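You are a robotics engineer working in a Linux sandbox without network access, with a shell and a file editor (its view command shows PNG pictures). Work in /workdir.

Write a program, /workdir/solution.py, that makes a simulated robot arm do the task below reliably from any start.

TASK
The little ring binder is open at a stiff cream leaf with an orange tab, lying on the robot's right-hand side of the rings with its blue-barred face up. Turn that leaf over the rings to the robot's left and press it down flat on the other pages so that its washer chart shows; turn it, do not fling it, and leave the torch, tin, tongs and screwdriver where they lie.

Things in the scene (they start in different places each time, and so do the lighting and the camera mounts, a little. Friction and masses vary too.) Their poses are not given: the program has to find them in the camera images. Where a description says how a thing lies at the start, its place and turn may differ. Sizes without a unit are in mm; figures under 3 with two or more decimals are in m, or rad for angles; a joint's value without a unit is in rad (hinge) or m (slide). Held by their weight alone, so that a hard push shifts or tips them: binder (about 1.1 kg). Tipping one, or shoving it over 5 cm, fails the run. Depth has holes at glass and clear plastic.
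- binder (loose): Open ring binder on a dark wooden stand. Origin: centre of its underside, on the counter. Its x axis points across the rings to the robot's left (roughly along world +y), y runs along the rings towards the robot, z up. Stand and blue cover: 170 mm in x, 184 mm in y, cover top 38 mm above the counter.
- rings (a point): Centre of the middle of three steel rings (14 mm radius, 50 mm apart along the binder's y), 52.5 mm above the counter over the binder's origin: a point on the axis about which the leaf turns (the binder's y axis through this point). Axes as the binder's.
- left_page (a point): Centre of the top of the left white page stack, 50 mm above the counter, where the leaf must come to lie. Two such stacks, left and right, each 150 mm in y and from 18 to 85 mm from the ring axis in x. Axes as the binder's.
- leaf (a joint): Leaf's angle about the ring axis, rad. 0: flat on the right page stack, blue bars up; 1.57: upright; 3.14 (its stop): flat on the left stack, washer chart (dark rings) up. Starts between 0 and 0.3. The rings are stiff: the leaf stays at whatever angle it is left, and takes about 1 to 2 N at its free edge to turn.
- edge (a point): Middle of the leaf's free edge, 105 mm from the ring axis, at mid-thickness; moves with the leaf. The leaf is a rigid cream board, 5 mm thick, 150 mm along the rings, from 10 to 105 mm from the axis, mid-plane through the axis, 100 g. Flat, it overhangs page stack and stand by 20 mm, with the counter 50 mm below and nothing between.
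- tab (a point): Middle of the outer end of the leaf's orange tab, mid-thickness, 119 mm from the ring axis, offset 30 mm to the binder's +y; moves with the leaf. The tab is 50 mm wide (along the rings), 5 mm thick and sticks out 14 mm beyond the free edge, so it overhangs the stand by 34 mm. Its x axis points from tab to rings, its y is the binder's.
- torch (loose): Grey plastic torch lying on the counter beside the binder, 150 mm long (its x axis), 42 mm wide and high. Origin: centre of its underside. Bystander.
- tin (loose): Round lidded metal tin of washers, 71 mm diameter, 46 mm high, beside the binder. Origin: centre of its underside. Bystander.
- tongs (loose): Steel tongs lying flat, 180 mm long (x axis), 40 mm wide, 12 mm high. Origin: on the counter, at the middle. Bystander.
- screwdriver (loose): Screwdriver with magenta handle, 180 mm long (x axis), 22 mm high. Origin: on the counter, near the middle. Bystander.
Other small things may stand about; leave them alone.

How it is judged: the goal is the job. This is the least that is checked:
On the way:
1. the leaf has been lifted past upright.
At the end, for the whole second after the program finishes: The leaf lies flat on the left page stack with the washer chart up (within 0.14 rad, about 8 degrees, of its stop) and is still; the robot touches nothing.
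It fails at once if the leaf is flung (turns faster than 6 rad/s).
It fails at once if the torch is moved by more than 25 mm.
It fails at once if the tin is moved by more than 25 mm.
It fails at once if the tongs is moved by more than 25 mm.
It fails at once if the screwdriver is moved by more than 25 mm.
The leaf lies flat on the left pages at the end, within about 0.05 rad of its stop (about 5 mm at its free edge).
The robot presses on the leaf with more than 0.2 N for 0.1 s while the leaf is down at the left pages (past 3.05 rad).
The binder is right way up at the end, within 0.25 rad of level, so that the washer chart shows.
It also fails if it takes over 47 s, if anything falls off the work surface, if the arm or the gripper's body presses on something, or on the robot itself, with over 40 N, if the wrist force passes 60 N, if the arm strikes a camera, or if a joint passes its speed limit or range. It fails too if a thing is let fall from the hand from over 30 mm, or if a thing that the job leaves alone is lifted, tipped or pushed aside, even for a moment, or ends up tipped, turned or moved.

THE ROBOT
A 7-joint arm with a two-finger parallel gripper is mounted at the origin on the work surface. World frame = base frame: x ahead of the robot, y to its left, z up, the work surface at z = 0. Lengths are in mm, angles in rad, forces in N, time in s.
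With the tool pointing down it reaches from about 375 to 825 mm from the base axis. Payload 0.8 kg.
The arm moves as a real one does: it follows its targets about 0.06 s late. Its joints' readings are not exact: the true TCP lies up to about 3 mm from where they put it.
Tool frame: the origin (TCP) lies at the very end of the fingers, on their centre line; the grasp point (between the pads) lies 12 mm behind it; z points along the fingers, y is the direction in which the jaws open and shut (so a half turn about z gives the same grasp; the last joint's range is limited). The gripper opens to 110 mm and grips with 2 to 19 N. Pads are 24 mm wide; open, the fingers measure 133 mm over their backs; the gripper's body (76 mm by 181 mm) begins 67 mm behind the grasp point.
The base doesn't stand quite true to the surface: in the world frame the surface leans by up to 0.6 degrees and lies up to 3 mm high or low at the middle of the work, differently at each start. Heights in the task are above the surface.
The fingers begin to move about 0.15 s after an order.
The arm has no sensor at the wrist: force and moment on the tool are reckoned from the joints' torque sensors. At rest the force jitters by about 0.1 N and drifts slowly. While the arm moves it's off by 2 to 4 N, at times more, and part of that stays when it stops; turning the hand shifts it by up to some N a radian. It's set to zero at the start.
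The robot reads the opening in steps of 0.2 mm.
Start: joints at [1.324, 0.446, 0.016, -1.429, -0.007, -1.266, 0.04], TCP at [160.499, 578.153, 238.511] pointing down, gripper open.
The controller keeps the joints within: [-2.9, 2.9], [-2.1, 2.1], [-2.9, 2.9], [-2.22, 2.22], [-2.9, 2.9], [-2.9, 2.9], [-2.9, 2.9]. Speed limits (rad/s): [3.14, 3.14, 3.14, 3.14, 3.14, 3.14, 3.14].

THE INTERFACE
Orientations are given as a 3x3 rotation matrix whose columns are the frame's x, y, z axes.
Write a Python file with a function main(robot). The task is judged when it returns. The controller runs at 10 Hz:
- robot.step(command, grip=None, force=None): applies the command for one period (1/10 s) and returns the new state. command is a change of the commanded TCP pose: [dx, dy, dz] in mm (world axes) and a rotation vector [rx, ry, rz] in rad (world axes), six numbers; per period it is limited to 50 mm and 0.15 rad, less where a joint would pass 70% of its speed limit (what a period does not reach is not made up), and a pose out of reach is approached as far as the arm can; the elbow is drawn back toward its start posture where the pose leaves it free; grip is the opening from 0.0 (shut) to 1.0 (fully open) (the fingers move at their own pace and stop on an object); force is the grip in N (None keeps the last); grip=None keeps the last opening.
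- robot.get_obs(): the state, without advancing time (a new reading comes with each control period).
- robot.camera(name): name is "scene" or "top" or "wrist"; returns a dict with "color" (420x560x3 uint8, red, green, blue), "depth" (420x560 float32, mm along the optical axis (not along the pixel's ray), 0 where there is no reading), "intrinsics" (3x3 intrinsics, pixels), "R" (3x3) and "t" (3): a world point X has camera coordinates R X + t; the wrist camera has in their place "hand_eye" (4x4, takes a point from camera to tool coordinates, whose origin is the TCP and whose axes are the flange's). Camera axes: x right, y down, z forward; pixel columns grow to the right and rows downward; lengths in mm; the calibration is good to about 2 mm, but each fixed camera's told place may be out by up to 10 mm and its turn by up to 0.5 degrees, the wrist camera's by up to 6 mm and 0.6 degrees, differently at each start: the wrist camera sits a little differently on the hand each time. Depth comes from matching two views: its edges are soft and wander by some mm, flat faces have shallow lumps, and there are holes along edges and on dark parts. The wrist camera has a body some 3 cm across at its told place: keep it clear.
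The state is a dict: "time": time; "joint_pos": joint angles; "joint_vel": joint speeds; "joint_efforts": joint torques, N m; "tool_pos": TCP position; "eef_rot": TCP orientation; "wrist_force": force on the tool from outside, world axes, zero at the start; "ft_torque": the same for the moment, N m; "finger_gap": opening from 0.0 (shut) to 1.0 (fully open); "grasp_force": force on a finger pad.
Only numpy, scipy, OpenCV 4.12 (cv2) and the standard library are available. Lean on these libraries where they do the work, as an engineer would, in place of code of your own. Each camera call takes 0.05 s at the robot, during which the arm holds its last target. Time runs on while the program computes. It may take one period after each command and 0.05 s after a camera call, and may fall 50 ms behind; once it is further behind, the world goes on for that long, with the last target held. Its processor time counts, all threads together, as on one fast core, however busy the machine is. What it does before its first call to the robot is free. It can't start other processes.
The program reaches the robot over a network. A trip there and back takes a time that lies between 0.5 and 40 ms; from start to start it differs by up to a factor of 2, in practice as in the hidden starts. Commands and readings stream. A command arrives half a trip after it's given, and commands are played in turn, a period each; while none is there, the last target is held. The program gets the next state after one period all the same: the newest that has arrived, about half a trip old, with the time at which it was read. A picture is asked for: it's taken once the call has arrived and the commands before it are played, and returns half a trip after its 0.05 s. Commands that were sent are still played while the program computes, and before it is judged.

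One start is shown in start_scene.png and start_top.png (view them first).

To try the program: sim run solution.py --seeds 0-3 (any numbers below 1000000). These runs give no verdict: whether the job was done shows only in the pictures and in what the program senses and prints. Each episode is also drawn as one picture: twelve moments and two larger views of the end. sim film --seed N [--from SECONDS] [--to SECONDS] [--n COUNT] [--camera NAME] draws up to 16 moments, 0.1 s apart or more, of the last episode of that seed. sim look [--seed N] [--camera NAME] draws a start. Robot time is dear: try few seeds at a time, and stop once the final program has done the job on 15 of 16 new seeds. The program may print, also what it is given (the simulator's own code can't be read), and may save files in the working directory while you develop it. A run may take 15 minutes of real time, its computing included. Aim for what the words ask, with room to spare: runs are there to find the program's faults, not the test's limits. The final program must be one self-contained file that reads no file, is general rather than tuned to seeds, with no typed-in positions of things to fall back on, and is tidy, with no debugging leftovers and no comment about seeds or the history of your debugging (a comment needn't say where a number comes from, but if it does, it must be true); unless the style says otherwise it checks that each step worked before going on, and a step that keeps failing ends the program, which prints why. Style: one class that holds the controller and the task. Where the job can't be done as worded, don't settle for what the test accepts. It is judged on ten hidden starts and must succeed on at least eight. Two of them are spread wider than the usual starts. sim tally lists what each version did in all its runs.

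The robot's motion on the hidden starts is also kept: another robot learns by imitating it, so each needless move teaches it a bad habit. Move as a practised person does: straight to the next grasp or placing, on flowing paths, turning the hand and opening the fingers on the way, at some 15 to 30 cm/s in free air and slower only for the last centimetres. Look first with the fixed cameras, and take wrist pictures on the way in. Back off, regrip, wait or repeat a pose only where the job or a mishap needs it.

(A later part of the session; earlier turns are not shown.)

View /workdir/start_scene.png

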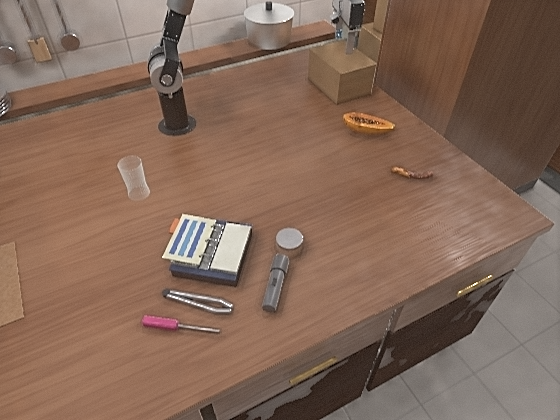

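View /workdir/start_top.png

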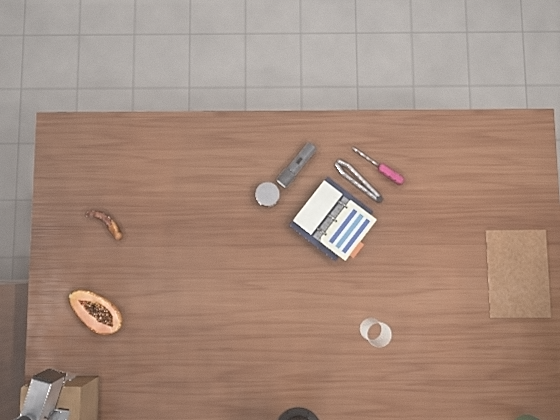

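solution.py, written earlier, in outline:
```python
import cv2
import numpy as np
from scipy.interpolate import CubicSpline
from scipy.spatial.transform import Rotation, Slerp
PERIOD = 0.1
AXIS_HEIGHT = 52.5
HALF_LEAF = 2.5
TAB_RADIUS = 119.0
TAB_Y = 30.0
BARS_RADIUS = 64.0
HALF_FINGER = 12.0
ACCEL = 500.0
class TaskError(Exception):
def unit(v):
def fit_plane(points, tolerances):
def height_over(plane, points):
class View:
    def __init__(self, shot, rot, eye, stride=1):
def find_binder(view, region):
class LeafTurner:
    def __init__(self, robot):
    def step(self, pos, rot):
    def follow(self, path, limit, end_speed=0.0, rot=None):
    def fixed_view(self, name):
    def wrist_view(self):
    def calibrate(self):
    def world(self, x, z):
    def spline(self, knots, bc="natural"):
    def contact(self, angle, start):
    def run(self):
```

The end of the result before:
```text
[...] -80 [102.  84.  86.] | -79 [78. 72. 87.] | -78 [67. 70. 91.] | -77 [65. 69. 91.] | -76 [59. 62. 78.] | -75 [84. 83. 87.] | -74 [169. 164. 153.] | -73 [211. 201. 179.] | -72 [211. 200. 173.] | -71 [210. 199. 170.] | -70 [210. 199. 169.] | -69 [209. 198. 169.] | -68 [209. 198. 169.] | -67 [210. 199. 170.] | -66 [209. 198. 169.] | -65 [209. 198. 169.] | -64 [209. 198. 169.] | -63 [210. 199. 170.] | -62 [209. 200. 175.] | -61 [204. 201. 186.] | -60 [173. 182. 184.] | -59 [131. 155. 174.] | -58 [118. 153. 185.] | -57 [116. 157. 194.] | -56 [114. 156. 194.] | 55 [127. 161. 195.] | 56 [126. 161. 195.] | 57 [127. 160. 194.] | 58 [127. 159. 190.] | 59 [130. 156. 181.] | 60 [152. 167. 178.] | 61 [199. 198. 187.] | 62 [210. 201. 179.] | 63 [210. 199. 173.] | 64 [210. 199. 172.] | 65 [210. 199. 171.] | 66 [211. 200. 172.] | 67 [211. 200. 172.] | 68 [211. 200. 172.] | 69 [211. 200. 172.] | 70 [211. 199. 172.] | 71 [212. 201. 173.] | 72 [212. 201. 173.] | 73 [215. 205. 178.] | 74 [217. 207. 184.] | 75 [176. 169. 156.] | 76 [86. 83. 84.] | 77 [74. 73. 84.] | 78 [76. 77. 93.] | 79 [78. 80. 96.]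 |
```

```bash
cd /workdir; cat > kin.py <<'E'
import pickle,numpy as np,itertools
from scipy.spatial.transform import Rotation as Ro
np.set_printoptions(precision=2,suppress=True,linewidth=200)
ev=pickle.load(open('data/r_61342.pkl','rb'))
O=[e[2] for e in ev if e[0]!='cam'];sg=(1,1,1,-1,1,-1,1)
def rots(q):
    R=np.eye(3);out=[]
    for i in range(7):
        R=R@Ro.from_euler('zy'[i%2],q[i]*sg[i]).as_matrix();out.append(R)
    return out
A=np.vstack([np.hstack(rots(o['joint_pos'])) for o in O]);b=np.hstack([o['tool_pos'] for o in O])
x=np.linalg.lstsq(A,b,rcond=1e-9)[0];print(x.reshape(7,3),np.abs(A@x-b).max());np.save('data/off.npy',x.reshape(7,3))
Q=np.array([e[2]['joint_pos'] for e in ev if e[0]=='step'])
np.set_printoptions(precision=4);print(np.diff(Q[42:46],axis=0),np.diff(Q[94:99],axis=0))
E
python3 kin.py
```

```text
[[ -0.    32.2  230.18]
 [  0.    32.2  234.12]
 [ -0.   -25.22 234.12]
 [  0.   -25.22 207.84]
 [ -0.   -17.46 207.84]
 [  0.   -17.46 144.54]
 [  0.    -0.   144.54]] 5.115907697472721e-13
[[-0.0055 -0.      0.0123  0.     -0.0071  0.0032  0.0038]
 [-0.0064 -0.      0.0121 -0.     -0.0072  0.0031  0.0049]
 [-0.0065 -0.0016  0.0111  0.     -0.0069  0.0029  0.0045]] [[-0.      0.0005 -0.      0.0001  0.0003  0.0002 -0.0009]
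 [-0.      0.0002 -0.      0.      0.0002  0.0001 -0.0006]
 [ 0.      0.     -0.     -0.      0.      0.     -0.0001]
 [-0.      0.      0.      0.     -0.     -0.     -0.    ]]
```

```bash
cd /workdir; cat > solution.py <<'E'
"""Turn the ring binder's stiff leaf from right to left and press it flat.

The shut fingers, held at a slant, slip under the orange tab, carry the leaf over the
rings in one arc and press it on to the left pages at the end of that arc.

The "binder frame" has the binder's axes and its origin at the centre of the middle ring.
Units are mm, rad, N and s.
"""
from itertools import product
from types import SimpleNamespace

import cv2
import numpy as np
from scipy.interpolate import CubicSpline
from scipy.spatial.transform import Rotation

# Binder
AXIS_HEIGHT = 52.5
HALF_LEAF = 2.5
TAB_RADIUS = 119.0
TAB_Y = 30.0
BARS_SIZE = (60.0, 120.0)  # outline of the three blue bars, measured with the wrist camera
BARS_RADIUS = 64.0         # from the ring axis to their centre, measured likewise

# Robot
PERIOD = 0.1
EXPOSURE = 0.05
HALF_PAD = 12.0
TIP_CORNERS = np.array(list(product((-HALF_PAD, HALF_PAD), (-7.0, 7.0), (0.0,))))
SHOULDER = np.array([0.0, 0.0, 230.0])  # fitted to joint and TCP readings
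HAND_LENGTH = 289.0                     # wrist joint to TCP, fitted likewise
EASY_REACH = (450.0, 820.0)             # shoulder to wrist, with the elbow clear of its limits
EASY_TWIST = 0.85                       # hand's heading against the arm's, for the last joint
HAND_BOXES = (((0, 0, -125), (38, 91, 46)),   # gripper's body: centre, half size (tool frame)
              ((0, 0, -250), (45, 45, 85)))   # flange and wrist

# Motion
FREE_SPEED = 270.0
TURN_SPEED = 160.0
LOOK_SPEED = 75.0
TOUCH_SPEED = 45.0
PRESS_SPEED = 10.0
ACCELERATION = 500.0
CLEARANCE = 45.0       # wanted between the hand and bystanders
GLASS_HEIGHT = 140.0   # assumed for things that give no depth
PRESS_FROM = np.pi - 0.08
PRESS_TRAVEL = 15.0
PRESS_FORCE = 3.5
FORCE_LIMIT = 25.0
FLAT_TOLERANCE = 0.04
ATTEMPTS = 3


class LeafTurner:
    """Perception, motion control and the task."""

    def __init__(self, robot):
        self.robot = robot
        self.obs = robot.get_obs()
        self.pos = np.array(self.obs["tool_pos"], float)     # commanded TCP pose
        self.rot = Rotation.from_matrix(self.obs["eef_rot"])
        self.speed = 0.0
        self.eye_shift = np.zeros(3)   # correction to the wrist camera's told place
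        self.origin = None             # binder frame in the world
        self.axes = None
        self.start_angle = None        # the leaf's angle before the turn
        self.hand = None               # tool axes in the binder frame

    # ------------------------------------------------------------------ task

    def run(self):
        if not any(self.survey(name) for name in ("top", "scene", "top")):
            raise RuntimeError("the fixed cameras do not show the blue-barred leaf")
        self.calibrate_wrist_camera()
        self.turn_leaf()
        self.press_flat()

    def survey(self, camera):
        """Find the binder roughly and choose how to hold the hand."""
        view = self.fixed_view(camera)
        if not self.locate_binder(view, tolerance=12.0):
            return False
        obstacles = self.find_obstacles(view)
        self.origin[2] = AXIS_HEIGHT   # the counter's height is better known than the camera's
        self.hand = self.choose_hand(obstacles)
        return True

    def turn_leaf(self):
        """Hook the tab and carry the leaf over until it is just above the left pages."""
        route = self.route_in()
        sighted = False
        for _ in range(ATTEMPTS):
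            self.follow(route, FREE_SPEED, LOOK_SPEED)
            # A half-turned leaf hides its bars; the earlier sighting then still serves.
            sighted |= self.locate_binder(self.wrist_view(), tolerance=6.0)
            if not sighted:
                print("the wrist camera does not show the whole leaf")
                route = self.curve([self.pos, self.pos + self.axes @ [-15, 0, 35]])
                continue
            self.sweep(route[-1] - route[-2])
            if self.angle_on_left() is not None:
                return
            print("the leaf did not come over with the fingers")
            over = self.to_world([[125, TAB_Y, 90], [50, TAB_Y, 160], [-90, TAB_Y, 150]])
            route = self.curve([self.pos, *over, self.to_world(self.entry_points(self.hand)[0])])
        raise RuntimeError("the leaf could not be turned")

    def route_in(self):
        """Path from the start to the viewpoint beside the tab, bending down at its end."""
        goal = self.to_world(self.entry_points(self.hand)[0])
        up = np.array([0.0, 0.0, 1.0])
        middle = (self.pos + goal) / 2 + 30 * up
        middle[:2] *= max(1.0, (EASY_REACH[0] + 20) / np.linalg.norm(middle[:2]))
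        onward = self.unit((goal - middle) * [1, 1, 0])
        return self.curve([self.pos, middle, goal - 75 * onward + 45 * up, goal],
                          leaving=middle - self.pos, arriving=0.5 * onward - up)

    def sweep(self, direction):
        """One stroke: down beside the tab, in under it, and round the ring axis."""
        _, beside, under, touch = self.to_world(self.entry_points(self.hand))
        lift = self.axes @ [np.sin(self.start_angle), 0, np.cos(self.start_angle)]
        entry = self.curve([self.pos, beside, under, touch], leaving=direction, arriving=lift)
        angles = np.linspace(self.start_angle, PRESS_FROM, 300)[1:]
        path = np.r_[entry, self.to_world(self.carry_points(self.hand, angles))]
        near_tab = np.interp(np.linalg.norm(path - touch, axis=1),
                             [8, 45], [TOUCH_SPEED, TURN_SPEED])
        near_pages = np.interp(np.linalg.norm(path - path[-1], axis=1),
                               [0, 40], [2 * PRESS_SPEED, TURN_SPEED])
        self.follow(path, np.minimum(near_tab, near_pages), PRESS_SPEED)

    def press_flat(self):
        """Press, lift the hand clear, and see that the leaf lies flat."""
        above = self.pos
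        for attempt in range(ATTEMPTS):
            if attempt:
                self.follow(self.curve([self.pos, above]), TOUCH_SPEED, PRESS_SPEED)
            force = self.press()
            self.follow(self.curve([self.pos, above + 50 * self.axes[:, 2]]), FREE_SPEED)
            angle = self.angle_on_left()
            if angle is None:
                raise RuntimeError("the leaf is no longer seen on the left pages")
            print(f"pressed with {force:.1f} N; the leaf is seen at {angle:.3f} rad")
            if force > PRESS_FORCE / 2 and angle > np.pi - FLAT_TOLERANCE:
                return
        raise RuntimeError("the leaf could not be pressed flat")

    def press(self):
        """Push down until the pages push back; return the force that was held."""
        up = self.axes[:, 2]
        readings = [self.obs["wrist_force"] @ up]
        for _ in range(round(PRESS_TRAVEL / (PRESS_SPEED * PERIOD))):
            self.step(self.pos - PRESS_SPEED * PERIOD * up, self.rot)
            unloaded = np.median(readings)
            readings.append(self.obs["wrist_force"] @ up)
            if readings[-1] - unloaded > PRESS_FORCE:
                break
        for _ in range(3):
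            self.step(self.pos, self.rot)
        return self.obs["wrist_force"] @ up - unloaded

    # -------------------------------------------------------------- planning

    def carry_points(self, hand, angles):
        """TCP positions (binder frame) at which the fingers hold the leaf at these angles.

        At first the tab's end rests on the fingers' sloping side; once the leaf is steeper
        than the fingers, their tip pushes on its face.
        """
        angles = np.atleast_1d(angles)[:, None]
        outward = np.hstack([-np.cos(angles), np.zeros_like(angles), np.sin(angles)])
        ahead = np.hstack([np.sin(angles), np.zeros_like(angles), np.cos(angles)])
        along, side = self.finger_directions(hand)
        parallel = np.arccos(along[0])
        # A shrinking overlap lets the tab slide towards the tip, so that it cannot wedge.
        overlap = np.interp(angles, [0, parallel], [23.0, 18.0])
        hook = (TAB_RADIUS * outward - HALF_LEAF * ahead
                + overlap * np.where(angles < parallel, along, -outward))
        hook[:, 1] = TAB_Y + 15 * hand[1, 2]
        corners = TIP_CORNERS @ hand.T
        leading = corners[np.argmax(corners @ side)]
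        protrusion = (ahead @ (corners - leading).T).max(axis=1, keepdims=True)
        return hook - protrusion * ahead - [leading[0], HALF_PAD * hand[1, 0], leading[2]]

    def entry_points(self, hand):
        """Viewpoint, beside the tab, under it and touching it (TCP, binder frame)."""
        touch = self.carry_points(hand, self.start_angle)[0]
        _, side = self.finger_directions(hand)
        viewpoint = [-152.0, touch[1] - 10 - 40 * hand[1, 2] / hand[0, 2], 75.0]
        return np.array([viewpoint, touch - 11 * side - 28 * hand[:, 2], touch - 7 * side, touch])

    def finger_directions(self, hand):
        """Seen along the rings: where the fingers point, and the normal of their upper side."""
        along = self.unit(hand[:, 2] * [1, 0, 1])
        return along, np.array([-along[2], 0.0, along[0]])

    def choose_hand(self, obstacles):
        """Hold the hand square to the leaf, unless reach or a bystander speaks against it."""
        options = []
        for slant, swivel in product((40, 35, 30), range(-50, 51, 5)):
            tilt = np.arctan(np.tan(np.radians(slant)) / np.cos(np.radians(swivel)))
            if tilt < np.radians(46):
                hand = Rotation.from_euler("xyz", [np.pi, -tilt, np.radians(swivel)]).as_matrix()
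                cost = swivel ** 2 / 60 + 2 * (40 - slant) + self.strain(hand, obstacles)
                options.append((cost, hand))
        return min(options, key=lambda option: option[0])[1]

    def strain(self, hand, obstacles):
        """How far this hand orientation eats into the margins of reach, twist and clearance."""
        entry = self.entry_points(hand)
        stations = np.r_[entry, self.carry_points(hand, np.linspace(1, np.pi, 4))]
        wrists = self.to_world(stations - HAND_LENGTH * hand[:, 2])
        reach = np.linalg.norm(wrists - SHOULDER, axis=1)
        jaws = self.axes @ hand[:, 1]
        twist = np.arctan2(jaws[1], jaws[0]) - np.arctan2(wrists[:, 1], wrists[:, 0])
        in_tool = (obstacles[:, None] - entry) @ hand
        gap = min(np.linalg.norm(np.maximum(np.abs(in_tool - centre) - half, 0), axis=2)
                  .min(initial=CLEARANCE) for centre, half in HAND_BOXES)
        return (np.abs(reach - np.clip(reach, *EASY_REACH)).max()
                + 200 * max(0.0, twist.max() - EASY_TWIST) + 2 * (CLEARANCE - gap))

    # ------------------------------------------------------------ perception

    def fixed_view(self, camera):
        shot = self.robot.camera(camera)
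        view = self.unproject(shot, shot["R"].T, -shot["R"].T @ shot["t"], stride=1)
        x, y, _ = np.moveaxis(view.points, 2, 0)
        return self.add_heights(view, (x > 150) & (np.hypot(x, y) < 1000))

    def wrist_view(self):
        """Wrist picture, placed by the hand's pose at the moment when it was taken."""
        before = self.obs
        shot = self.robot.camera("wrist")
        self.obs = after = self.robot.get_obs()
        back = EXPOSURE / max(after["time"] - before["time"], EXPOSURE)
        pos = after["tool_pos"] + back * (before["tool_pos"] - after["tool_pos"])
        rot, mount = after["eef_rot"], shot["hand_eye"]
        if np.linalg.norm(after["tool_pos"] - self.pos) > 8:   # some command was cut short
            self.pos, self.rot = np.array(after["tool_pos"]), Rotation.from_matrix(rot)
        eye = pos + rot @ (mount[:3, 3] + self.eye_shift)
        view = self.unproject(shot, rot @ mount[:3, :3], eye, stride=2)
        x, y, z = np.moveaxis((view.points - pos) @ rot, 2, 0)
        gripper = (z < -60) | ((z < 5) & (np.abs(x) < 20) & (np.abs(y) < 20))
        return self.add_heights(view, ~gripper)

    @staticmethod
    def unproject(shot, rot, eye, stride):
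        k = shot["intrinsics"]
        depth = shot["depth"][::stride, ::stride]
        v, u = np.indices(depth.shape) * stride
        rays = np.dstack([(u - k[0, 2]) / k[0, 0], (v - k[1, 2]) / k[1, 1], np.ones(u.shape)])
        rays = rays @ rot.T
        return SimpleNamespace(eye=eye, rays=rays, points=eye + rays * depth[..., None],
                               holes=depth <= 0,
                               color=shot["color"][::stride, ::stride].astype(np.float32))

    def add_heights(self, view, region):
        """Add the counter's plane and each pixel's height over it (0 outside the region)."""
        region = region & ~view.holes
        low = view.points[region & (np.abs(view.points[..., 2]) < 35)][::7]
        if len(low) < 100:
            raise RuntimeError("the camera does not show the counter")
        view.counter = self.fit_plane(low)
        view.height = np.where(region, self.height_over(view.counter, view.points), 0.0)
        return view

    def calibrate_wrist_camera(self):
        """Correct the camera's told place by where it sees the open fingers."""
        shot = self.robot.camera("wrist")
        view = self.unproject(shot, shot["hand_eye"][:3, :3], shot["hand_eye"][:3, 3], stride=1)
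        near = (~view.holes & (view.points[..., 2] < 15)).astype(np.uint8)
        points = view.points[cv2.erode(near, np.ones((3, 3), np.uint8)) > 0]
        points = points[points[:, 2] > -40]
        if len(points) > 500:
            tip = np.percentile(points[:, 2], 99.5)
            pads = points[np.abs(points[:, 2] - tip + 13) < 9]
            side = np.percentile(pads[:, 0], 90)
            faces = pads[pads[:, 0] < side - 5, 1]
            middle = (np.median(faces[faces > 0]) + np.median(faces[faces < 0])) / 2
            shift = np.array([HALF_PAD - side, -middle, -tip])
            if np.linalg.norm(shift) < 12:
                self.eye_shift = shift
                return
        print("the fingers are not clearly seen; using the wrist camera's told place")

    def locate_binder(self, view, tolerance):
        """Set the binder frame and the leaf's angle from the blue bars, if they are seen."""
        bars = self.find_bars(view, tolerance)
        if bars is None:
            return False
        centre, across, face = bars
        up = self.unit(np.r_[-view.counter[:2], 1])
        across = self.unit(np.r_[across, view.counter[:2] @ across])
        # The rest of the binder lies to the left of the bars.
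        raised = view.points[(view.height > 30) & (view.height < 65)] - centre
        offsets = raised[np.abs(raised @ np.cross(up, across)) < 70] @ across
        if np.sum(np.abs(offsets - 105) < 40) < np.sum(np.abs(offsets + 105) < 40):
            across = -across
        rise = self.height_over(view.counter, centre) - AXIS_HEIGHT - HALF_LEAF
        by_height = np.arcsin(np.clip(rise / BARS_RADIUS, -1, 1))
        by_slope = np.arctan((view.counter - face)[:2] @ across[:2])
        angle = max(0.0, (by_height + by_slope) / 2)
        origin = centre + across * (BARS_RADIUS * np.cos(angle) - HALF_LEAF * np.sin(angle))
        self.origin = origin + up * (AXIS_HEIGHT - self.height_over(view.counter, origin))
        self.axes = np.c_[across, np.cross(up, across), up]
        self.start_angle = angle
        print(f"rings at {self.origin.round(1)}, turned {np.arctan2(-across[0], across[1]):.2f} "
              f"rad, leaf at {angle:.2f} rad")
        return True

    def find_bars(self, view, tolerance):
        """Centre, short side and plane of a blue pattern of the bars' size, or None."""
        red, _, blue = np.moveaxis(view.color, 2, 0)
        for blueness in (1.15, 1.3, 1.0):
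            mask = (view.height > 46) & (view.height < 105) & (blue > blueness * red)
            if not mask.any():
                continue
            mask &= blue > 0.7 * np.median(blue[mask])   # the cover is blue too, but dark
            _, labels, stats, _ = cv2.connectedComponentsWithStats(mask.astype(np.uint8))
            areas = stats[1:, cv2.CC_STAT_AREA]
            blobs = [1 + i for i in np.argsort(-areas)[:10] if areas[i] > 30]
            labels, points, rays = labels[mask], view.points[mask], view.rays[mask]
            centres = {i: points[labels == i].mean(axis=0) for i in blobs}
            for blob in blobs:
                group = np.isin(labels, [i for i in blobs if areas[i - 1] > areas[blob - 1] / 4
                                         and np.linalg.norm(centres[i] - centres[blob]) < 65])
                face = self.fit_plane(points[group])
                closing = rays[group] @ np.r_[face[:2], -1]
                flat = view.eye + rays[group] * self.height_over(face, view.eye) / closing[:, None]
                box = cv2.boxPoints(cv2.minAreaRect(flat[:, :2].astype(np.float32)))
                sides = sorted((box[1] - box[0], box[2] - box[1]), key=np.linalg.norm)
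                if np.abs(np.linalg.norm(sides, axis=1) - BARS_SIZE).max() < tolerance:
                    middle = box.mean(axis=0)
                    return np.r_[middle, face @ np.r_[middle, 1]], sides[0], face
        return None

    def find_obstacles(self, view):
        """Points (binder frame) of whatever stands on the tab's side of the binder."""
        clear = cv2.morphologyEx(view.holes.astype(np.uint8), cv2.MORPH_OPEN,
                                 np.ones((4, 4), np.uint8)) > 0
        rays = view.rays[clear][::3]
        points = [view.points[view.height > 15][::3]]
        points += [view.eye + rays * (z - view.eye[2]) / rays[:, 2:]
                   for z in (GLASS_HEIGHT / 2, GLASS_HEIGHT)]
        points = (np.concatenate(points) - self.origin) @ self.axes
        x, y, _ = points.T
        binder = (x > -135) & (np.abs(y) < 105)
        return points[(x < -60) & (np.hypot(x, y) < 450) & ~binder]

    def angle_on_left(self):
        """The leaf's angle if the wrist camera sees its tab down on the left, else None."""
        view = self.wrist_view()
        x, y, _ = np.moveaxis((view.points - self.origin) @ self.axes, 2, 0)
        red, _, blue = np.moveaxis(view.color, 2, 0)
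        tab = ((np.abs(x - TAB_RADIUS + 7) < 20) & (np.abs(y - TAB_Y) < 35)
               & (view.height > 48) & (view.height < 90) & (red > 1.5 * blue))
        if tab.sum() < 60:
            return None
        rise = np.median(view.height[tab]) - AXIS_HEIGHT - HALF_LEAF
        return np.pi - np.arctan2(rise, np.median(x[tab]))

    # ---------------------------------------------------------------- motion

    def follow(self, path, speed_limit, end_speed=0.0):
        """Run along a dense path with bounded acceleration, turning the hand on the way."""
        lengths = np.linalg.norm(np.diff(path, axis=0), axis=1)
        distance = np.r_[0, np.cumsum(lengths)]
        squared = np.broadcast_to(speed_limit, distance.shape) ** 2
        squared[0], squared[-1] = self.speed ** 2, end_speed ** 2
        gain = 2 * ACCELERATION * distance
        squared = np.minimum.accumulate(squared - gain) + gain
        squared = np.minimum.accumulate((squared + gain)[::-1])[::-1] - gain
        speeds = np.sqrt(np.maximum(squared, 1e-6))
        times = np.r_[0, np.cumsum(2 * lengths / (speeds[1:] + speeds[:-1]))]
        first = self.rot
        turn = (Rotation.from_matrix(self.axes @ self.hand) * first.inv()).as_rotvec()
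        for now in np.linspace(0, times[-1], int(np.ceil(times[-1] / PERIOD)) + 1)[1:]:
            done = np.interp(now, times, distance) / distance[-1]
            self.step(np.array([np.interp(now, times, column) for column in path.T]),
                      Rotation.from_rotvec(turn * done ** 2 * (3 - 2 * done)) * first)

    def step(self, pos, rot):
        """Command one period with the fingers shut; give way and stop on a hard contact."""
        command = np.r_[pos - self.pos, (rot * self.rot.inv()).as_rotvec()]
        self.obs = self.robot.step(command, grip=0.0, force=10.0)
        self.pos, self.rot, self.speed = pos, rot, np.linalg.norm(command[:3]) / PERIOD
        force = self.obs["wrist_force"]
        if np.linalg.norm(force) > FORCE_LIMIT:
            self.robot.step(np.r_[5 * self.unit(force), 0, 0, 0] - command)
            raise RuntimeError(f"the hand met something with {np.linalg.norm(force):.0f} N")

    # -------------------------------------------------------------- geometry

    def to_world(self, points):
        return self.origin + np.asarray(points) @ self.axes.T

    def curve(self, knots, leaving=None, arriving=None):
        """Points about 1 mm apart on a spline through the knots, with optional end directions."""
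        distance = np.r_[0, np.cumsum(np.linalg.norm(np.diff(knots, axis=0), axis=1))]
        ends = ["natural" if d is None else (1, self.unit(d)) for d in (leaving, arriving)]
        spline = CubicSpline(distance, knots, bc_type=ends)
        return spline(np.linspace(0, distance[-1], int(distance[-1]) + 3))

    def fit_plane(self, points):
        """(a, b, c) of the plane z = a x + b y + c, leaving out stray points."""
        design = np.c_[points[:, :2], np.ones(len(points))]
        plane = np.array([0.0, 0.0, np.median(points[:, 2])])
        for tolerance in (20, 8, 4):
            near = np.abs(self.height_over(plane, points)) < tolerance
            plane = np.linalg.lstsq(design[near], points[near, 2], rcond=None)[0]
        return plane

    @staticmethod
    def height_over(plane, points):
        return points[..., 2] - points[..., :2] @ plane[:2] - plane[2]

    @staticmethod
    def unit(vector):
        return vector / np.linalg.norm(vector)


def main(robot):
    try:
        LeafTurner(robot).run()
    except RuntimeError as reason:
        print(f"stopped: {reason}")
    else:
        print("done: the leaf lies flat on the left pages")
E
cat > ksim.py <<'E'
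import numpy as np,itertools,sys
from solution import *
from multiprocessing import Pool
np.set_printoptions(precision=2,suppress=True,linewidth=200)
off=np.load('data/off.npy');sg=(1,1,1,-1,1,-1,1);q0=np.array([1.324,0.446,0.016,-1.429,-0.007,-1.266,0.04])
def fk(q):
    R=np.eye(3);p=np.zeros(3);A=[];P=[]
    for i in range(7):
        c,s=np.cos(q[i]),np.sin(q[i])*sg[i]
        A.append(R[:,1 if i%2 else 2]*sg[i]);P.append(p)
        R=R@(np.array([[c,0,s],[0,1,0],[-s,0,c]]) if i%2 else np.array([[c,-s,0],[s,c,0],[0,0,1]]));p=p+R@off[i]
    A=np.array(A);return p,R@np.diag([-1,-1,1]),np.r_[np.cross(A,p-np.array(P)).T/1000,A.T]
class R:
    def __init__(s):s.q=q0.copy();s.p,s.R,_=fk(s.q);s.Q=[];s.T=[];s.err=0
    def get_obs(s):return dict(tool_pos=s.p,eef_rot=s.R,wrist_force=np.zeros(3))
    def step(s,c,**k):
        s.p=s.p+c[:3];s.R=Rotation.from_rotvec(c[3:]).as_matrix()@s.R
        for i in range(4):
            p,Rr,J=fk(s.q);e=np.r_[(s.p-p)/1000,Rotation.from_matrix(s.R@Rr.T).as_rotvec()]
            Ji=J.T@np.linalg.inv(J@J.T+1e-4*np.eye(6));s.q=s.q+Ji@e+(i==0)*0.015*(np.eye(7)-Ji@J)@(q0-s.q)
        s.err=max(s.err,np.linalg.norm(e[:3])*1000);s.Q.append(s.q);s.T.append((s.p,s.R));return s.get_obs()
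G=np.array([[282+36*np.cos(a),-235+36*np.sin(a),z] for a in np.arange(0,6.28,.3) for z in(30,70,128)])
def go(a):
    x,y,yaw,ang=a;r=R();L=LeafTurner(r);L.origin=np.array([x,y,52.5]);L.axes=Rotation.from_euler('z',90+yaw,degrees=True).as_matrix();L.start_angle=ang
    L.hand=L.choose_hand((G-L.origin)@L.axes);route=L.route_in();L.follow(route,FREE_SPEED,LOOK_SPEED);n=len(r.Q);L.sweep(route[-1]-route[-2])
    Q=np.array(r.Q);h=L.hand
    gap=min(np.linalg.norm(np.maximum(abs((G-p)@Rr-c)-hh,0),axis=1).min() for p,Rr in r.T for c,hh in HAND_BOXES)
    low=min((p+TIP_CORNERS@Rr.T)[:,2].min() for p,Rr in r.T)
    v=abs(np.diff(Q,axis=0)).max()*10
    bad=Q[:,3].min()<-2.17 or Q[:,3].max()>-.35 or Q[:,6].min()<-2.8 or v>2 or r.err>1 or gap<20 or low<8
    return bad,f"{a} sw {np.degrees(np.arctan2(h[1,2],h[0,2])):.0f} sl {np.degrees(np.arctan2(h[0,2],-h[2,2])):.0f} q4 {Q[:,3].min():.2f} {Q[:,3].max():.2f} q6 {Q[:,5].min():.2f} {Q[:,5].max():.2f} q7 {Q[:,6].min():.2f} v {v:.1f} err {r.err:.1f} gap {gap:.0f} low {low:.0f} n {n} {len(Q)}"
if __name__=='__main__':
    print(go((611,-116,-6,.04)))
    res=Pool(4).map(go,list(itertools.product((440,500,600,700,740),(-170,-110,0,180),(-55,-40,0,40,55),(0,))))
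    for b,s in res:print('BAD' if b else '   ',s)
E
OMP_NUM_THREADS=1 python3 ksim.py
```

```text
(np.False_, '(611, -116, -6, 0.04) sw -0 sl 40 q4 -1.89 -1.14 q6 -1.62 -0.96 q7 -2.42 v 1.1 err 0.0 gap 156 low 17 n 41 79')
BAD (440, -170, -55, 0) sw 30 sl 40 q4 -2.08 -1.43 q6 -1.55 -0.85 q7 -2.87 v 1.2 err 0.0 gap 0 low 11 n 40 79
BAD (440, -170, -40, 0) sw 10 sl 40 q4 -2.06 -1.43 q6 -1.48 -0.85 q7 -2.78 v 1.1 err 0.0 gap 0 low 12 n 40 79
    (440, -170, 0, 0) sw -0 sl 40 q4 -1.89 -1.34 q6 -1.67 -0.99 q7 -2.74 v 1.1 err 0.0 gap 26 low 12 n 42 81
BAD (440, -170, 40, 0) sw -35 sl 40 q4 -1.88 -1.07 q6 -1.82 -0.99 q7 -2.72 v 1.2 err 0.0 gap 0 low 10 n 42 81
BAD (440, -170, 55, 0) sw -45 sl 35 q4 -1.86 -0.98 q6 -1.84 -1.00 q7 -2.76 v 1.2 err 0.0 gap 0 low 10 n 42 81
BAD (440, -110, -55, 0) sw 35 sl 40 q4 -2.11 -1.43 q6 -1.54 -0.84 q7 -2.93 v 1.3 err 0.0 gap 0 low 10 n 37 76
BAD (440, -110, -40, 0) sw 20 sl 40 q4 -2.07 -1.43 q6 -1.50 -0.87 q7 -2.85 v 1.2 err 0.0 gap 0 low 11 n 38 77
BAD (440, -110, 0, 0) sw 5 sl 40 q4 -1.94 -1.43 q6 -1.63 -0.99 q7 -2.77 v 1.2 err 0.0 gap 9 low 12 n 40 79
BAD (440, -110, 40, 0) sw -30 sl 40 q4 -1.95 -1.20 q6 -1.75 -0.99 q7 -2.71 v 1.2 err 0.0 gap 13 low 11 n 40 79
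BAD (440, -110, 55, 0) sw -35 sl 40 q4 -1.88 -1.05 q6 -1.84 -1.02 q7 -2.77 v 1.3 err 0.0 gap 0 low 10 n 39 78
BAD (440, 0, -55, 0) sw 45 sl 35 q4 -2.14 -1.43 q6 -1.46 -0.84 q7 -2.95 v 1.4 err 0.0 gap 0 low 10 n 33 73
BAD (440, 0, -40, 0) sw 45 sl 35 q4 -2.02 -1.43 q6 -1.54 -0.93 q7 -2.92 v 1.4 err 0.0 gap 0 low 10 n 34 74
BAD (440, 0, 0, 0) sw 15 sl 40 q4 -1.95 -1.43 q6 -1.58 -0.99 q7 -2.80 v 1.4 err 0.0 gap 25 low 12 n 35 74
    (440, 0, 40, 0) sw -20 sl 40 q4 -2.02 -1.36 q6 -1.65 -1.01 q7 -2.67 v 1.4 err 0.0 gap 100 low 11 n 35 74
    (440, 0, 55, 0) sw -35 sl 40 q4 -2.01 -1.27 q6 -1.71 -1.00 q7 -2.70 v 1.4 err 0.0 gap 71 low 10 n 35 74
BAD (440, 180, -55, 0) sw 45 sl 35 q4 -2.34 -1.43 q6 -1.26 -0.71 q7 -2.91 v 2.0 err 0.0 gap 112 low 10 n 25 65
BAD (440, 180, -40, 0) sw 45 sl 35 q4 -2.18 -1.43 q6 -1.34 -0.85 q7 -2.84 v 1.8 err 0.0 gap 90 low 10 n 27 67
    (440, 180, 0, 0) sw 10 sl 40 q4 -1.99 -1.43 q6 -1.35 -0.92 q7 -2.68 v 1.7 err 0.0 gap 103 low 12 n 28 67
    (440, 180, 40, 0) sw -0 sl 40 q4 -1.94 -1.41 q6 -1.58 -1.03 q7 -2.63 v 1.7 err 0.0 gap 231 low 12 n 29 68
    (440, 180, 55, 0) sw -15 sl 40 q4 -1.97 -1.33 q6 -1.61 -1.04 q7 -2.57 v 1.7 err 0.0 gap 257 low 12 n 29 68
BAD (500, -170, -55, 0) sw 20 sl 40 q4 -2.07 -1.43 q6 -1.42 -0.81 q7 -2.71 v 1.2 err 0.0 gap 0 low 11 n 39 78
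BAD (500, -170, -40, 0) sw 35 sl 40 q4 -1.90 -1.43 q6 -1.69 -0.95 q7 -2.77 v 1.2 err 0.0 gap 4 low 10 n 41 80
    (500, -170, 0, 0) sw -0 sl 40 q4 -1.86 -1.20 q6 -1.69 -0.99 q7 -2.63 v 1.1 err 0.0 gap 72 low 12 n 42 81
    (500, -170, 40, 0) sw -35 sl 40 q4 -1.88 -0.88 q6 -1.86 -0.99 q7 -2.62 v 1.2 err 0.0 gap 22 low 10 n 42 81
BAD (500, -170, 55, 0) sw -45 sl 35 q4 -1.87 -0.76 q6 -1.91 -1.00 q7 -2.66 v 1.2 err 0.0 gap 17 low 10 n 42 81
BAD (500, -110, -55, 0) sw 30 sl 40 q4 -2.07 -1.43 q6 -1.46 -0.82 q7 -2.78 v 1.3 err 0.0 gap 0 low 11 n 37 76
BAD (500, -110, -40, 0) sw 10 sl 40 q4 -2.05 -1.43 q6 -1.39 -0.82 q7 -2.68 v 1.2 err 0.0 gap 0 low 12 n 38 77
    (500, -110, 0, 0) sw -0 sl 40 q4 -1.87 -1.35 q6 -1.62 -0.98 q7 -2.64 v 1.2 err 0.0 gap 62 low 12 n 40 79
    (500, -110, 40, 0) sw -30 sl 40 q4 -1.87 -1.01 q6 -1.79 -1.00 q7 -2.61 v 1.3 err 0.0 gap 46 low 11 n 40 79
    (500, -110, 55, 0) sw -35 sl 40 q4 -1.86 -0.82 q6 -1.91 -1.02 q7 -2.67 v 1.3 err 0.0 gap 47 low 10 n 40 79
    (500, 0, -55, 0) sw 30 sl 30 q4 -2.16 -1.43 q6 -1.26 -0.81 q7 -2.63 v 1.3 err 0.0 gap 35 low 13 n 32 71
    (500, 0, -40, 0) sw 20 sl 30 q4 -2.06 -1.43 q6 -1.26 -0.85 q7 -2.58 v 1.2 err 0.0 gap 23 low 14 n 34 73
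    (500, 0, 0, 0) sw -0 sl 40 q4 -1.91 -1.43 q6 -1.50 -0.95 q7 -2.63 v 1.3 err 0.0 gap 61 low 12 n 36 75
    (500, 0, 40, 0) sw -20 sl 40 q4 -1.88 -1.17 q6 -1.70 -1.01 q7 -2.57 v 1.4 err 0.0 gap 128 low 11 n 36 75
    (500, 0, 55, 0) sw -30 sl 40 q4 -1.85 -1.03 q6 -1.78 -1.02 q7 -2.61 v 1.4 err 0.0 gap 112 low 11 n 36 75
BAD (500, 180, -55, 0) sw 45 sl 35 q4 -2.21 -1.43 q6 -1.26 -0.74 q7 -2.76 v 2.0 err 0.0 gap 119 low 10 n 26 66
    (500, 180, -40, 0) sw 45 sl 35 q4 -2.04 -1.43 q6 -1.35 -0.86 q7 -2.72 v 1.8 err 0.0 gap 113 low 10 n 27 67
    (500, 180, 0, 0) sw -0 sl 40 q4 -1.98 -1.43 q6 -1.29 -0.86 q7 -2.54 v 1.6 err 0.0 gap 131 low 12 n 29 68
    (500, 180, 40, 0) sw -0 sl 40 q4 -1.81 -1.21 q6 -1.65 -1.05 q7 -2.54 v 1.6 err 0.0 gap 277 low 12 n 30 69
    (500, 180, 55, 0) sw -15 sl 40 q4 -1.81 -1.12 q6 -1.68 -1.05 q7 -2.47 v 1.6 err 0.0 gap 281 low 12 n 30 69
    (600, -170, -55, 0) sw 30 sl 40 q4 -1.96 -1.43 q6 -1.49 -0.86 q7 -2.56 v 1.2 err 0.0 gap 44 low 11 n 40 79
    (600, -170, -40, 0) sw -0 sl 40 q4 -1.98 -1.43 q6 -1.32 -0.81 q7 -2.42 v 1.1 err 0.0 gap 45 low 12 n 40 79
    (600, -170, 0, 0) sw -0 sl 40 q4 -1.88 -0.91 q6 -1.75 -0.99 q7 -2.45 v 1.1 err 0.0 gap 165 low 12 n 43 82
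    (600, -170, 40, 0) sw -45 sl 35 q4 -1.91 -0.62 q6 -1.83 -0.97 q7 -2.41 v 1.2 err 0.0 gap 103 low 10 n 44 83
BAD (600, -170, 55, 0) sw -40 sl 30 q4 -1.87 0.01 q6 -2.17 -1.03 q7 -2.50 v 1.5 err 2.2 gap 119 low 12 n 43 82
    (600, -110, -55, 0) sw 5 sl 30 q4 -2.04 -1.43 q6 -1.26 -0.73 q7 -2.21 v 1.0 err 0.0 gap 42 low 15 n 37 76
    (600, -110, -40, 0) sw 15 sl 40 q4 -1.96 -1.43 q6 -1.40 -0.86 q7 -2.50 v 1.2 err 0.0 gap 47 low 12 n 38 77
    (600, -110, 0, 0) sw -0 sl 40 q4 -1.88 -1.07 q6 -1.67 -0.98 q7 -2.46 v 1.2 err 0.0 gap 161 low 12 n 41 80
    (600, -110, 40, 0) sw -35 sl 40 q4 -1.89 -0.65 q6 -1.87 -0.98 q7 -2.43 v 1.3 err 0.0 gap 129 low 10 n 41 80
    (600, -110, 55, 0) sw -40 sl 30 q4 -1.87 -0.47 q6 -1.91 -1.02 q7 -2.46 v 1.2 err 0.0 gap 133 low 12 n 42 81
    (600, 0, -55, 0) sw 30 sl 40 q4 -2.05 -1.43 q6 -1.29 -0.78 q7 -2.59 v 1.4 err 0.0 gap 50 low 11 n 33 72
    (600, 0, -40, 0) sw 5 sl 40 q4 -2.06 -1.43 q6 -1.26 -0.74 q7 -2.47 v 1.3 err 0.0 gap 57 low 12 n 34 73
    (600, 0, 0, 0) sw -0 sl 40 q4 -1.89 -1.30 q6 -1.54 -0.96 q7 -2.44 v 1.2 err 0.0 gap 161 low 12 n 37 76
    (600, 0, 40, 0) sw -20 sl 40 q4 -1.86 -0.76 q6 -1.82 -1.01 q7 -2.40 v 1.3 err 0.0 gap 203 low 11 n 38 77
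    (600, 0, 55, 0) sw -40 sl 35 q4 -1.85 -0.73 q6 -1.80 -1.00 q7 -2.41 v 1.3 err 0.0 gap 174 low 11 n 38 77
    (600, 180, -55, 0) sw 45 sl 35 q4 -2.04 -1.43 q6 -1.26 -0.78 q7 -2.54 v 1.8 err 0.0 gap 150 low 10 n 27 67
    (600, 180, -40, 0) sw 25 sl 40 q4 -2.04 -1.43 q6 -1.26 -0.77 q7 -2.49 v 1.7 err 0.0 gap 147 low 11 n 28 67
    (600, 180, 0, 0) sw -0 sl 40 q4 -1.91 -1.43 q6 -1.32 -0.91 q7 -2.35 v 1.4 err 0.0 gap 204 low 12 n 31 70
    (600, 180, 40, 0) sw -0 sl 40 q4 -1.73 -0.78 q6 -1.81 -1.07 q7 -2.38 v 1.4 err 0.0 gap 354 low 12 n 33 72
    (600, 180, 55, 0) sw -25 sl 40 q4 -1.73 -0.77 q6 -1.76 -1.04 q7 -2.28 v 1.4 err 0.0 gap 317 low 11 n 33 72
    (700, -170, -55, 0) sw -0 sl 40 q4 -2.01 -1.43 q6 -1.26 -0.71 q7 -2.20 v 1.0 err 0.0 gap 86 low 12 n 40 79
    (700, -170, -40, 0) sw -0 sl 40 q4 -1.95 -1.38 q6 -1.29 -0.83 q7 -2.21 v 1.0 err 0.0 gap 128 low 12 n 41 80
    (700, -170, 0, 0) sw -15 sl 40 q4 -1.91 -0.75 q6 -1.67 -0.95 q7 -2.16 v 1.1 err 0.0 gap 197 low 12 n 44 83
BAD (700, -170, 40, 0) sw -50 sl 30 q4 -1.92 1.43 q6 -2.58 -0.96 q7 -2.08 v 2.4 err 13.2 gap 193 low 11 n 45 84
BAD (700, -170, 55, 0) sw -35 sl 30 q4 -7.83 13.07 q6 -4.00 15.77 q7 -6.48 v 170.3 err 1422.8 gap 218 low 13 n 45 84
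    (700, -110, -55, 0) sw -0 sl 40 q4 -2.03 -1.43 q6 -1.26 -0.67 q7 -2.22 v 1.2 err 0.0 gap 92 low 12 n 37 76
    (700, -110, -40, 0) sw -0 sl 40 q4 -1.97 -1.43 q6 -1.26 -0.80 q7 -2.23 v 1.1 err 0.0 gap 112 low 12 n 39 78
    (700, -110, 0, 0) sw -5 sl 40 q4 -1.90 -0.77 q6 -1.70 -0.97 q7 -2.23 v 1.1 err 0.0 gap 213 low 12 n 42 81
    (700, -110, 40, 0) sw -50 sl 30 q4 -1.90 -0.44 q6 -1.76 -0.96 q7 -2.16 v 1.1 err 0.0 gap 199 low 11 n 43 82
BAD (700, -110, 55, 0) sw -50 sl 30 q4 -1.85 1.47 q6 -2.73 -1.01 q7 -2.59 v 15.4 err 147.7 gap 215 low 11 n 44 83
    (700, 0, -55, 0) sw 5 sl 40 q4 -2.06 -1.43 q6 -1.26 -0.63 q7 -2.25 v 1.3 err 0.0 gap 123 low 12 n 34 73
    (700, 0, -40, 0) sw -0 sl 40 q4 -2.00 -1.43 q6 -1.26 -0.74 q7 -2.23 v 1.2 err 0.0 gap 131 low 12 n 35 74
    (700, 0, 0, 0) sw -0 sl 40 q4 -1.89 -0.96 q6 -1.60 -0.97 q7 -2.25 v 1.2 err 0.0 gap 242 low 12 n 39 78
    (700, 0, 40, 0) sw -45 sl 35 q4 -1.85 -0.68 q6 -1.65 -0.95 q7 -2.16 v 1.2 err 0.0 gap 244 low 10 n 40 79
BAD (700, 0, 55, 0) sw -50 sl 30 q4 -1.80 -0.20 q6 -1.90 -1.00 q7 -2.19 v 1.3 err 0.0 gap 243 low 11 n 41 80
    (700, 180, -55, 0) sw 15 sl 40 q4 -2.04 -1.42 q6 -1.26 -0.58 q7 -2.24 v 1.5 err 0.0 gap 213 low 12 n 29 68
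    (700, 180, -40, 0) sw -0 sl 40 q4 -2.01 -1.43 q6 -1.26 -0.56 q7 -2.17 v 1.4 err 0.0 gap 210 low 12 n 30 69
    (700, 180, 0, 0) sw -0 sl 40 q4 -1.81 -1.22 q6 -1.37 -0.94 q7 -2.15 v 1.2 err 0.0 gap 291 low 12 n 33 72
    (700, 180, 40, 0) sw -30 sl 40 q4 -1.73 -0.71 q6 -1.62 -1.00 q7 -2.04 v 1.2 err 0.0 gap 376 low 11 n 35 74
    (700, 180, 55, 0) sw -50 sl 30 q4 -1.71 -0.70 q6 -1.56 -0.99 q7 -2.02 v 1.1 err 0.0 gap 352 low 11 n 36 75
    (740, -170, -55, 0) sw -0 sl 40 q4 -1.99 -1.30 q6 -1.26 -0.72 q7 -2.11 v 1.0 err 0.0 gap 125 low 12 n 40 79
    (740, -170, -40, 0) sw -0 sl 40 q4 -1.95 -1.26 q6 -1.28 -0.83 q7 -2.13 v 1.0 err 0.0 gap 164 low 12 n 41 80
    (740, -170, 0, 0) sw -20 sl 40 q4 -1.93 -0.67 q6 -1.64 -0.93 q7 -2.05 v 1.1 err 0.0 gap 212 low 11 n 44 83
BAD (740, -170, 40, 0) sw -50 sl 30 q4 -1.89 0.90 q6 -2.16 -0.97 q7 -2.48 v 16.3 err 157.6 gap 233 low 11 n 46 85
BAD (740, -170, 55, 0) sw -50 sl 30 q4 -2.62 2.97 q6 -9.53 -1.02 q7 -2.05 v 109.0 err 1331.9 gap 249 low 11 n 46 85
    (740, -110, -55, 0) sw -0 sl 40 q4 -2.01 -1.35 q6 -1.26 -0.68 q7 -2.13 v 1.1 err 0.0 gap 125 low 12 n 38 77
    (740, -110, -40, 0) sw -0 sl 40 q4 -1.96 -1.31 q6 -1.26 -0.81 q7 -2.14 v 1.1 err 0.0 gap 151 low 12 n 39 78
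    (740, -110, 0, 0) sw -15 sl 40 q4 -1.92 -0.77 q6 -1.61 -0.94 q7 -2.10 v 1.1 err 0.0 gap 225 low 12 n 42 81
BAD (740, -110, 40, 0) sw -50 sl 30 q4 -1.87 0.21 q6 -2.00 -0.97 q7 -2.08 v 2.4 err 10.2 gap 238 low 11 n 44 83
BAD (740, -110, 55, 0) sw -50 sl 30 q4 -1.82 1.99 q6 -2.79 -1.01 q7 -3.09 v 27.6 err 330.1 gap 254 low 11 n 45 84
    (740, 0, -55, 0) sw -0 sl 40 q4 -2.05 -1.40 q6 -1.26 -0.60 q7 -2.14 v 1.3 err 0.0 gap 151 low 12 n 34 73
    (740, 0, -40, 0) sw -0 sl 40 q4 -1.99 -1.37 q6 -1.26 -0.75 q7 -2.14 v 1.1 err 0.0 gap 165 low 12 n 36 75
    (740, 0, 0, 0) sw -0 sl 40 q4 -1.86 -0.80 q6 -1.64 -0.98 q7 -2.16 v 1.2 err 0.0 gap 268 low 12 n 39 78
    (740, 0, 40, 0) sw -50 sl 30 q4 -1.83 -0.59 q6 -1.61 -0.96 q7 -2.03 v 1.0 err 0.0 gap 276 low 11 n 41 80
BAD (740, 0, 55, 0) sw -50 sl 30 q4 -1.77 1.18 q6 -2.42 -1.01 q7 -2.22 v 8.7 err 154.1 gap 279 low 11 n 42 81
    (740, 180, -55, 0) sw -0 sl 40 q4 -2.03 -1.36 q6 -1.26 -0.35 q7 -2.16 v 1.4 err 0.0 gap 239 low 12 n 29 68
    (740, 180, -40, 0) sw -0 sl 40 q4 -1.95 -1.35 q6 -1.26 -0.58 q7 -2.05 v 1.2 err 0.0 gap 231 low 12 n 31 70
    (740, 180, 0, 0) sw -0 sl 40 q4 -1.78 -1.08 q6 -1.40 -0.96 q7 -2.06 v 1.2 err 0.0 gap 328 low 12 n 34 73
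    (740, 180, 40, 0) sw -40 sl 35 q4 -1.72 -0.72 q6 -1.51 -0.98 q7 -1.91 v 1.1 err 0.0 gap 389 low 11 n 36 75
    (740, 180, 55, 0) sw -50 sl 30 q4 -1.68 -0.39 q6 -1.68 -1.00 q7 -1.95 v 1.2 err 0.0 gap 379 low 11 n 37 76
```

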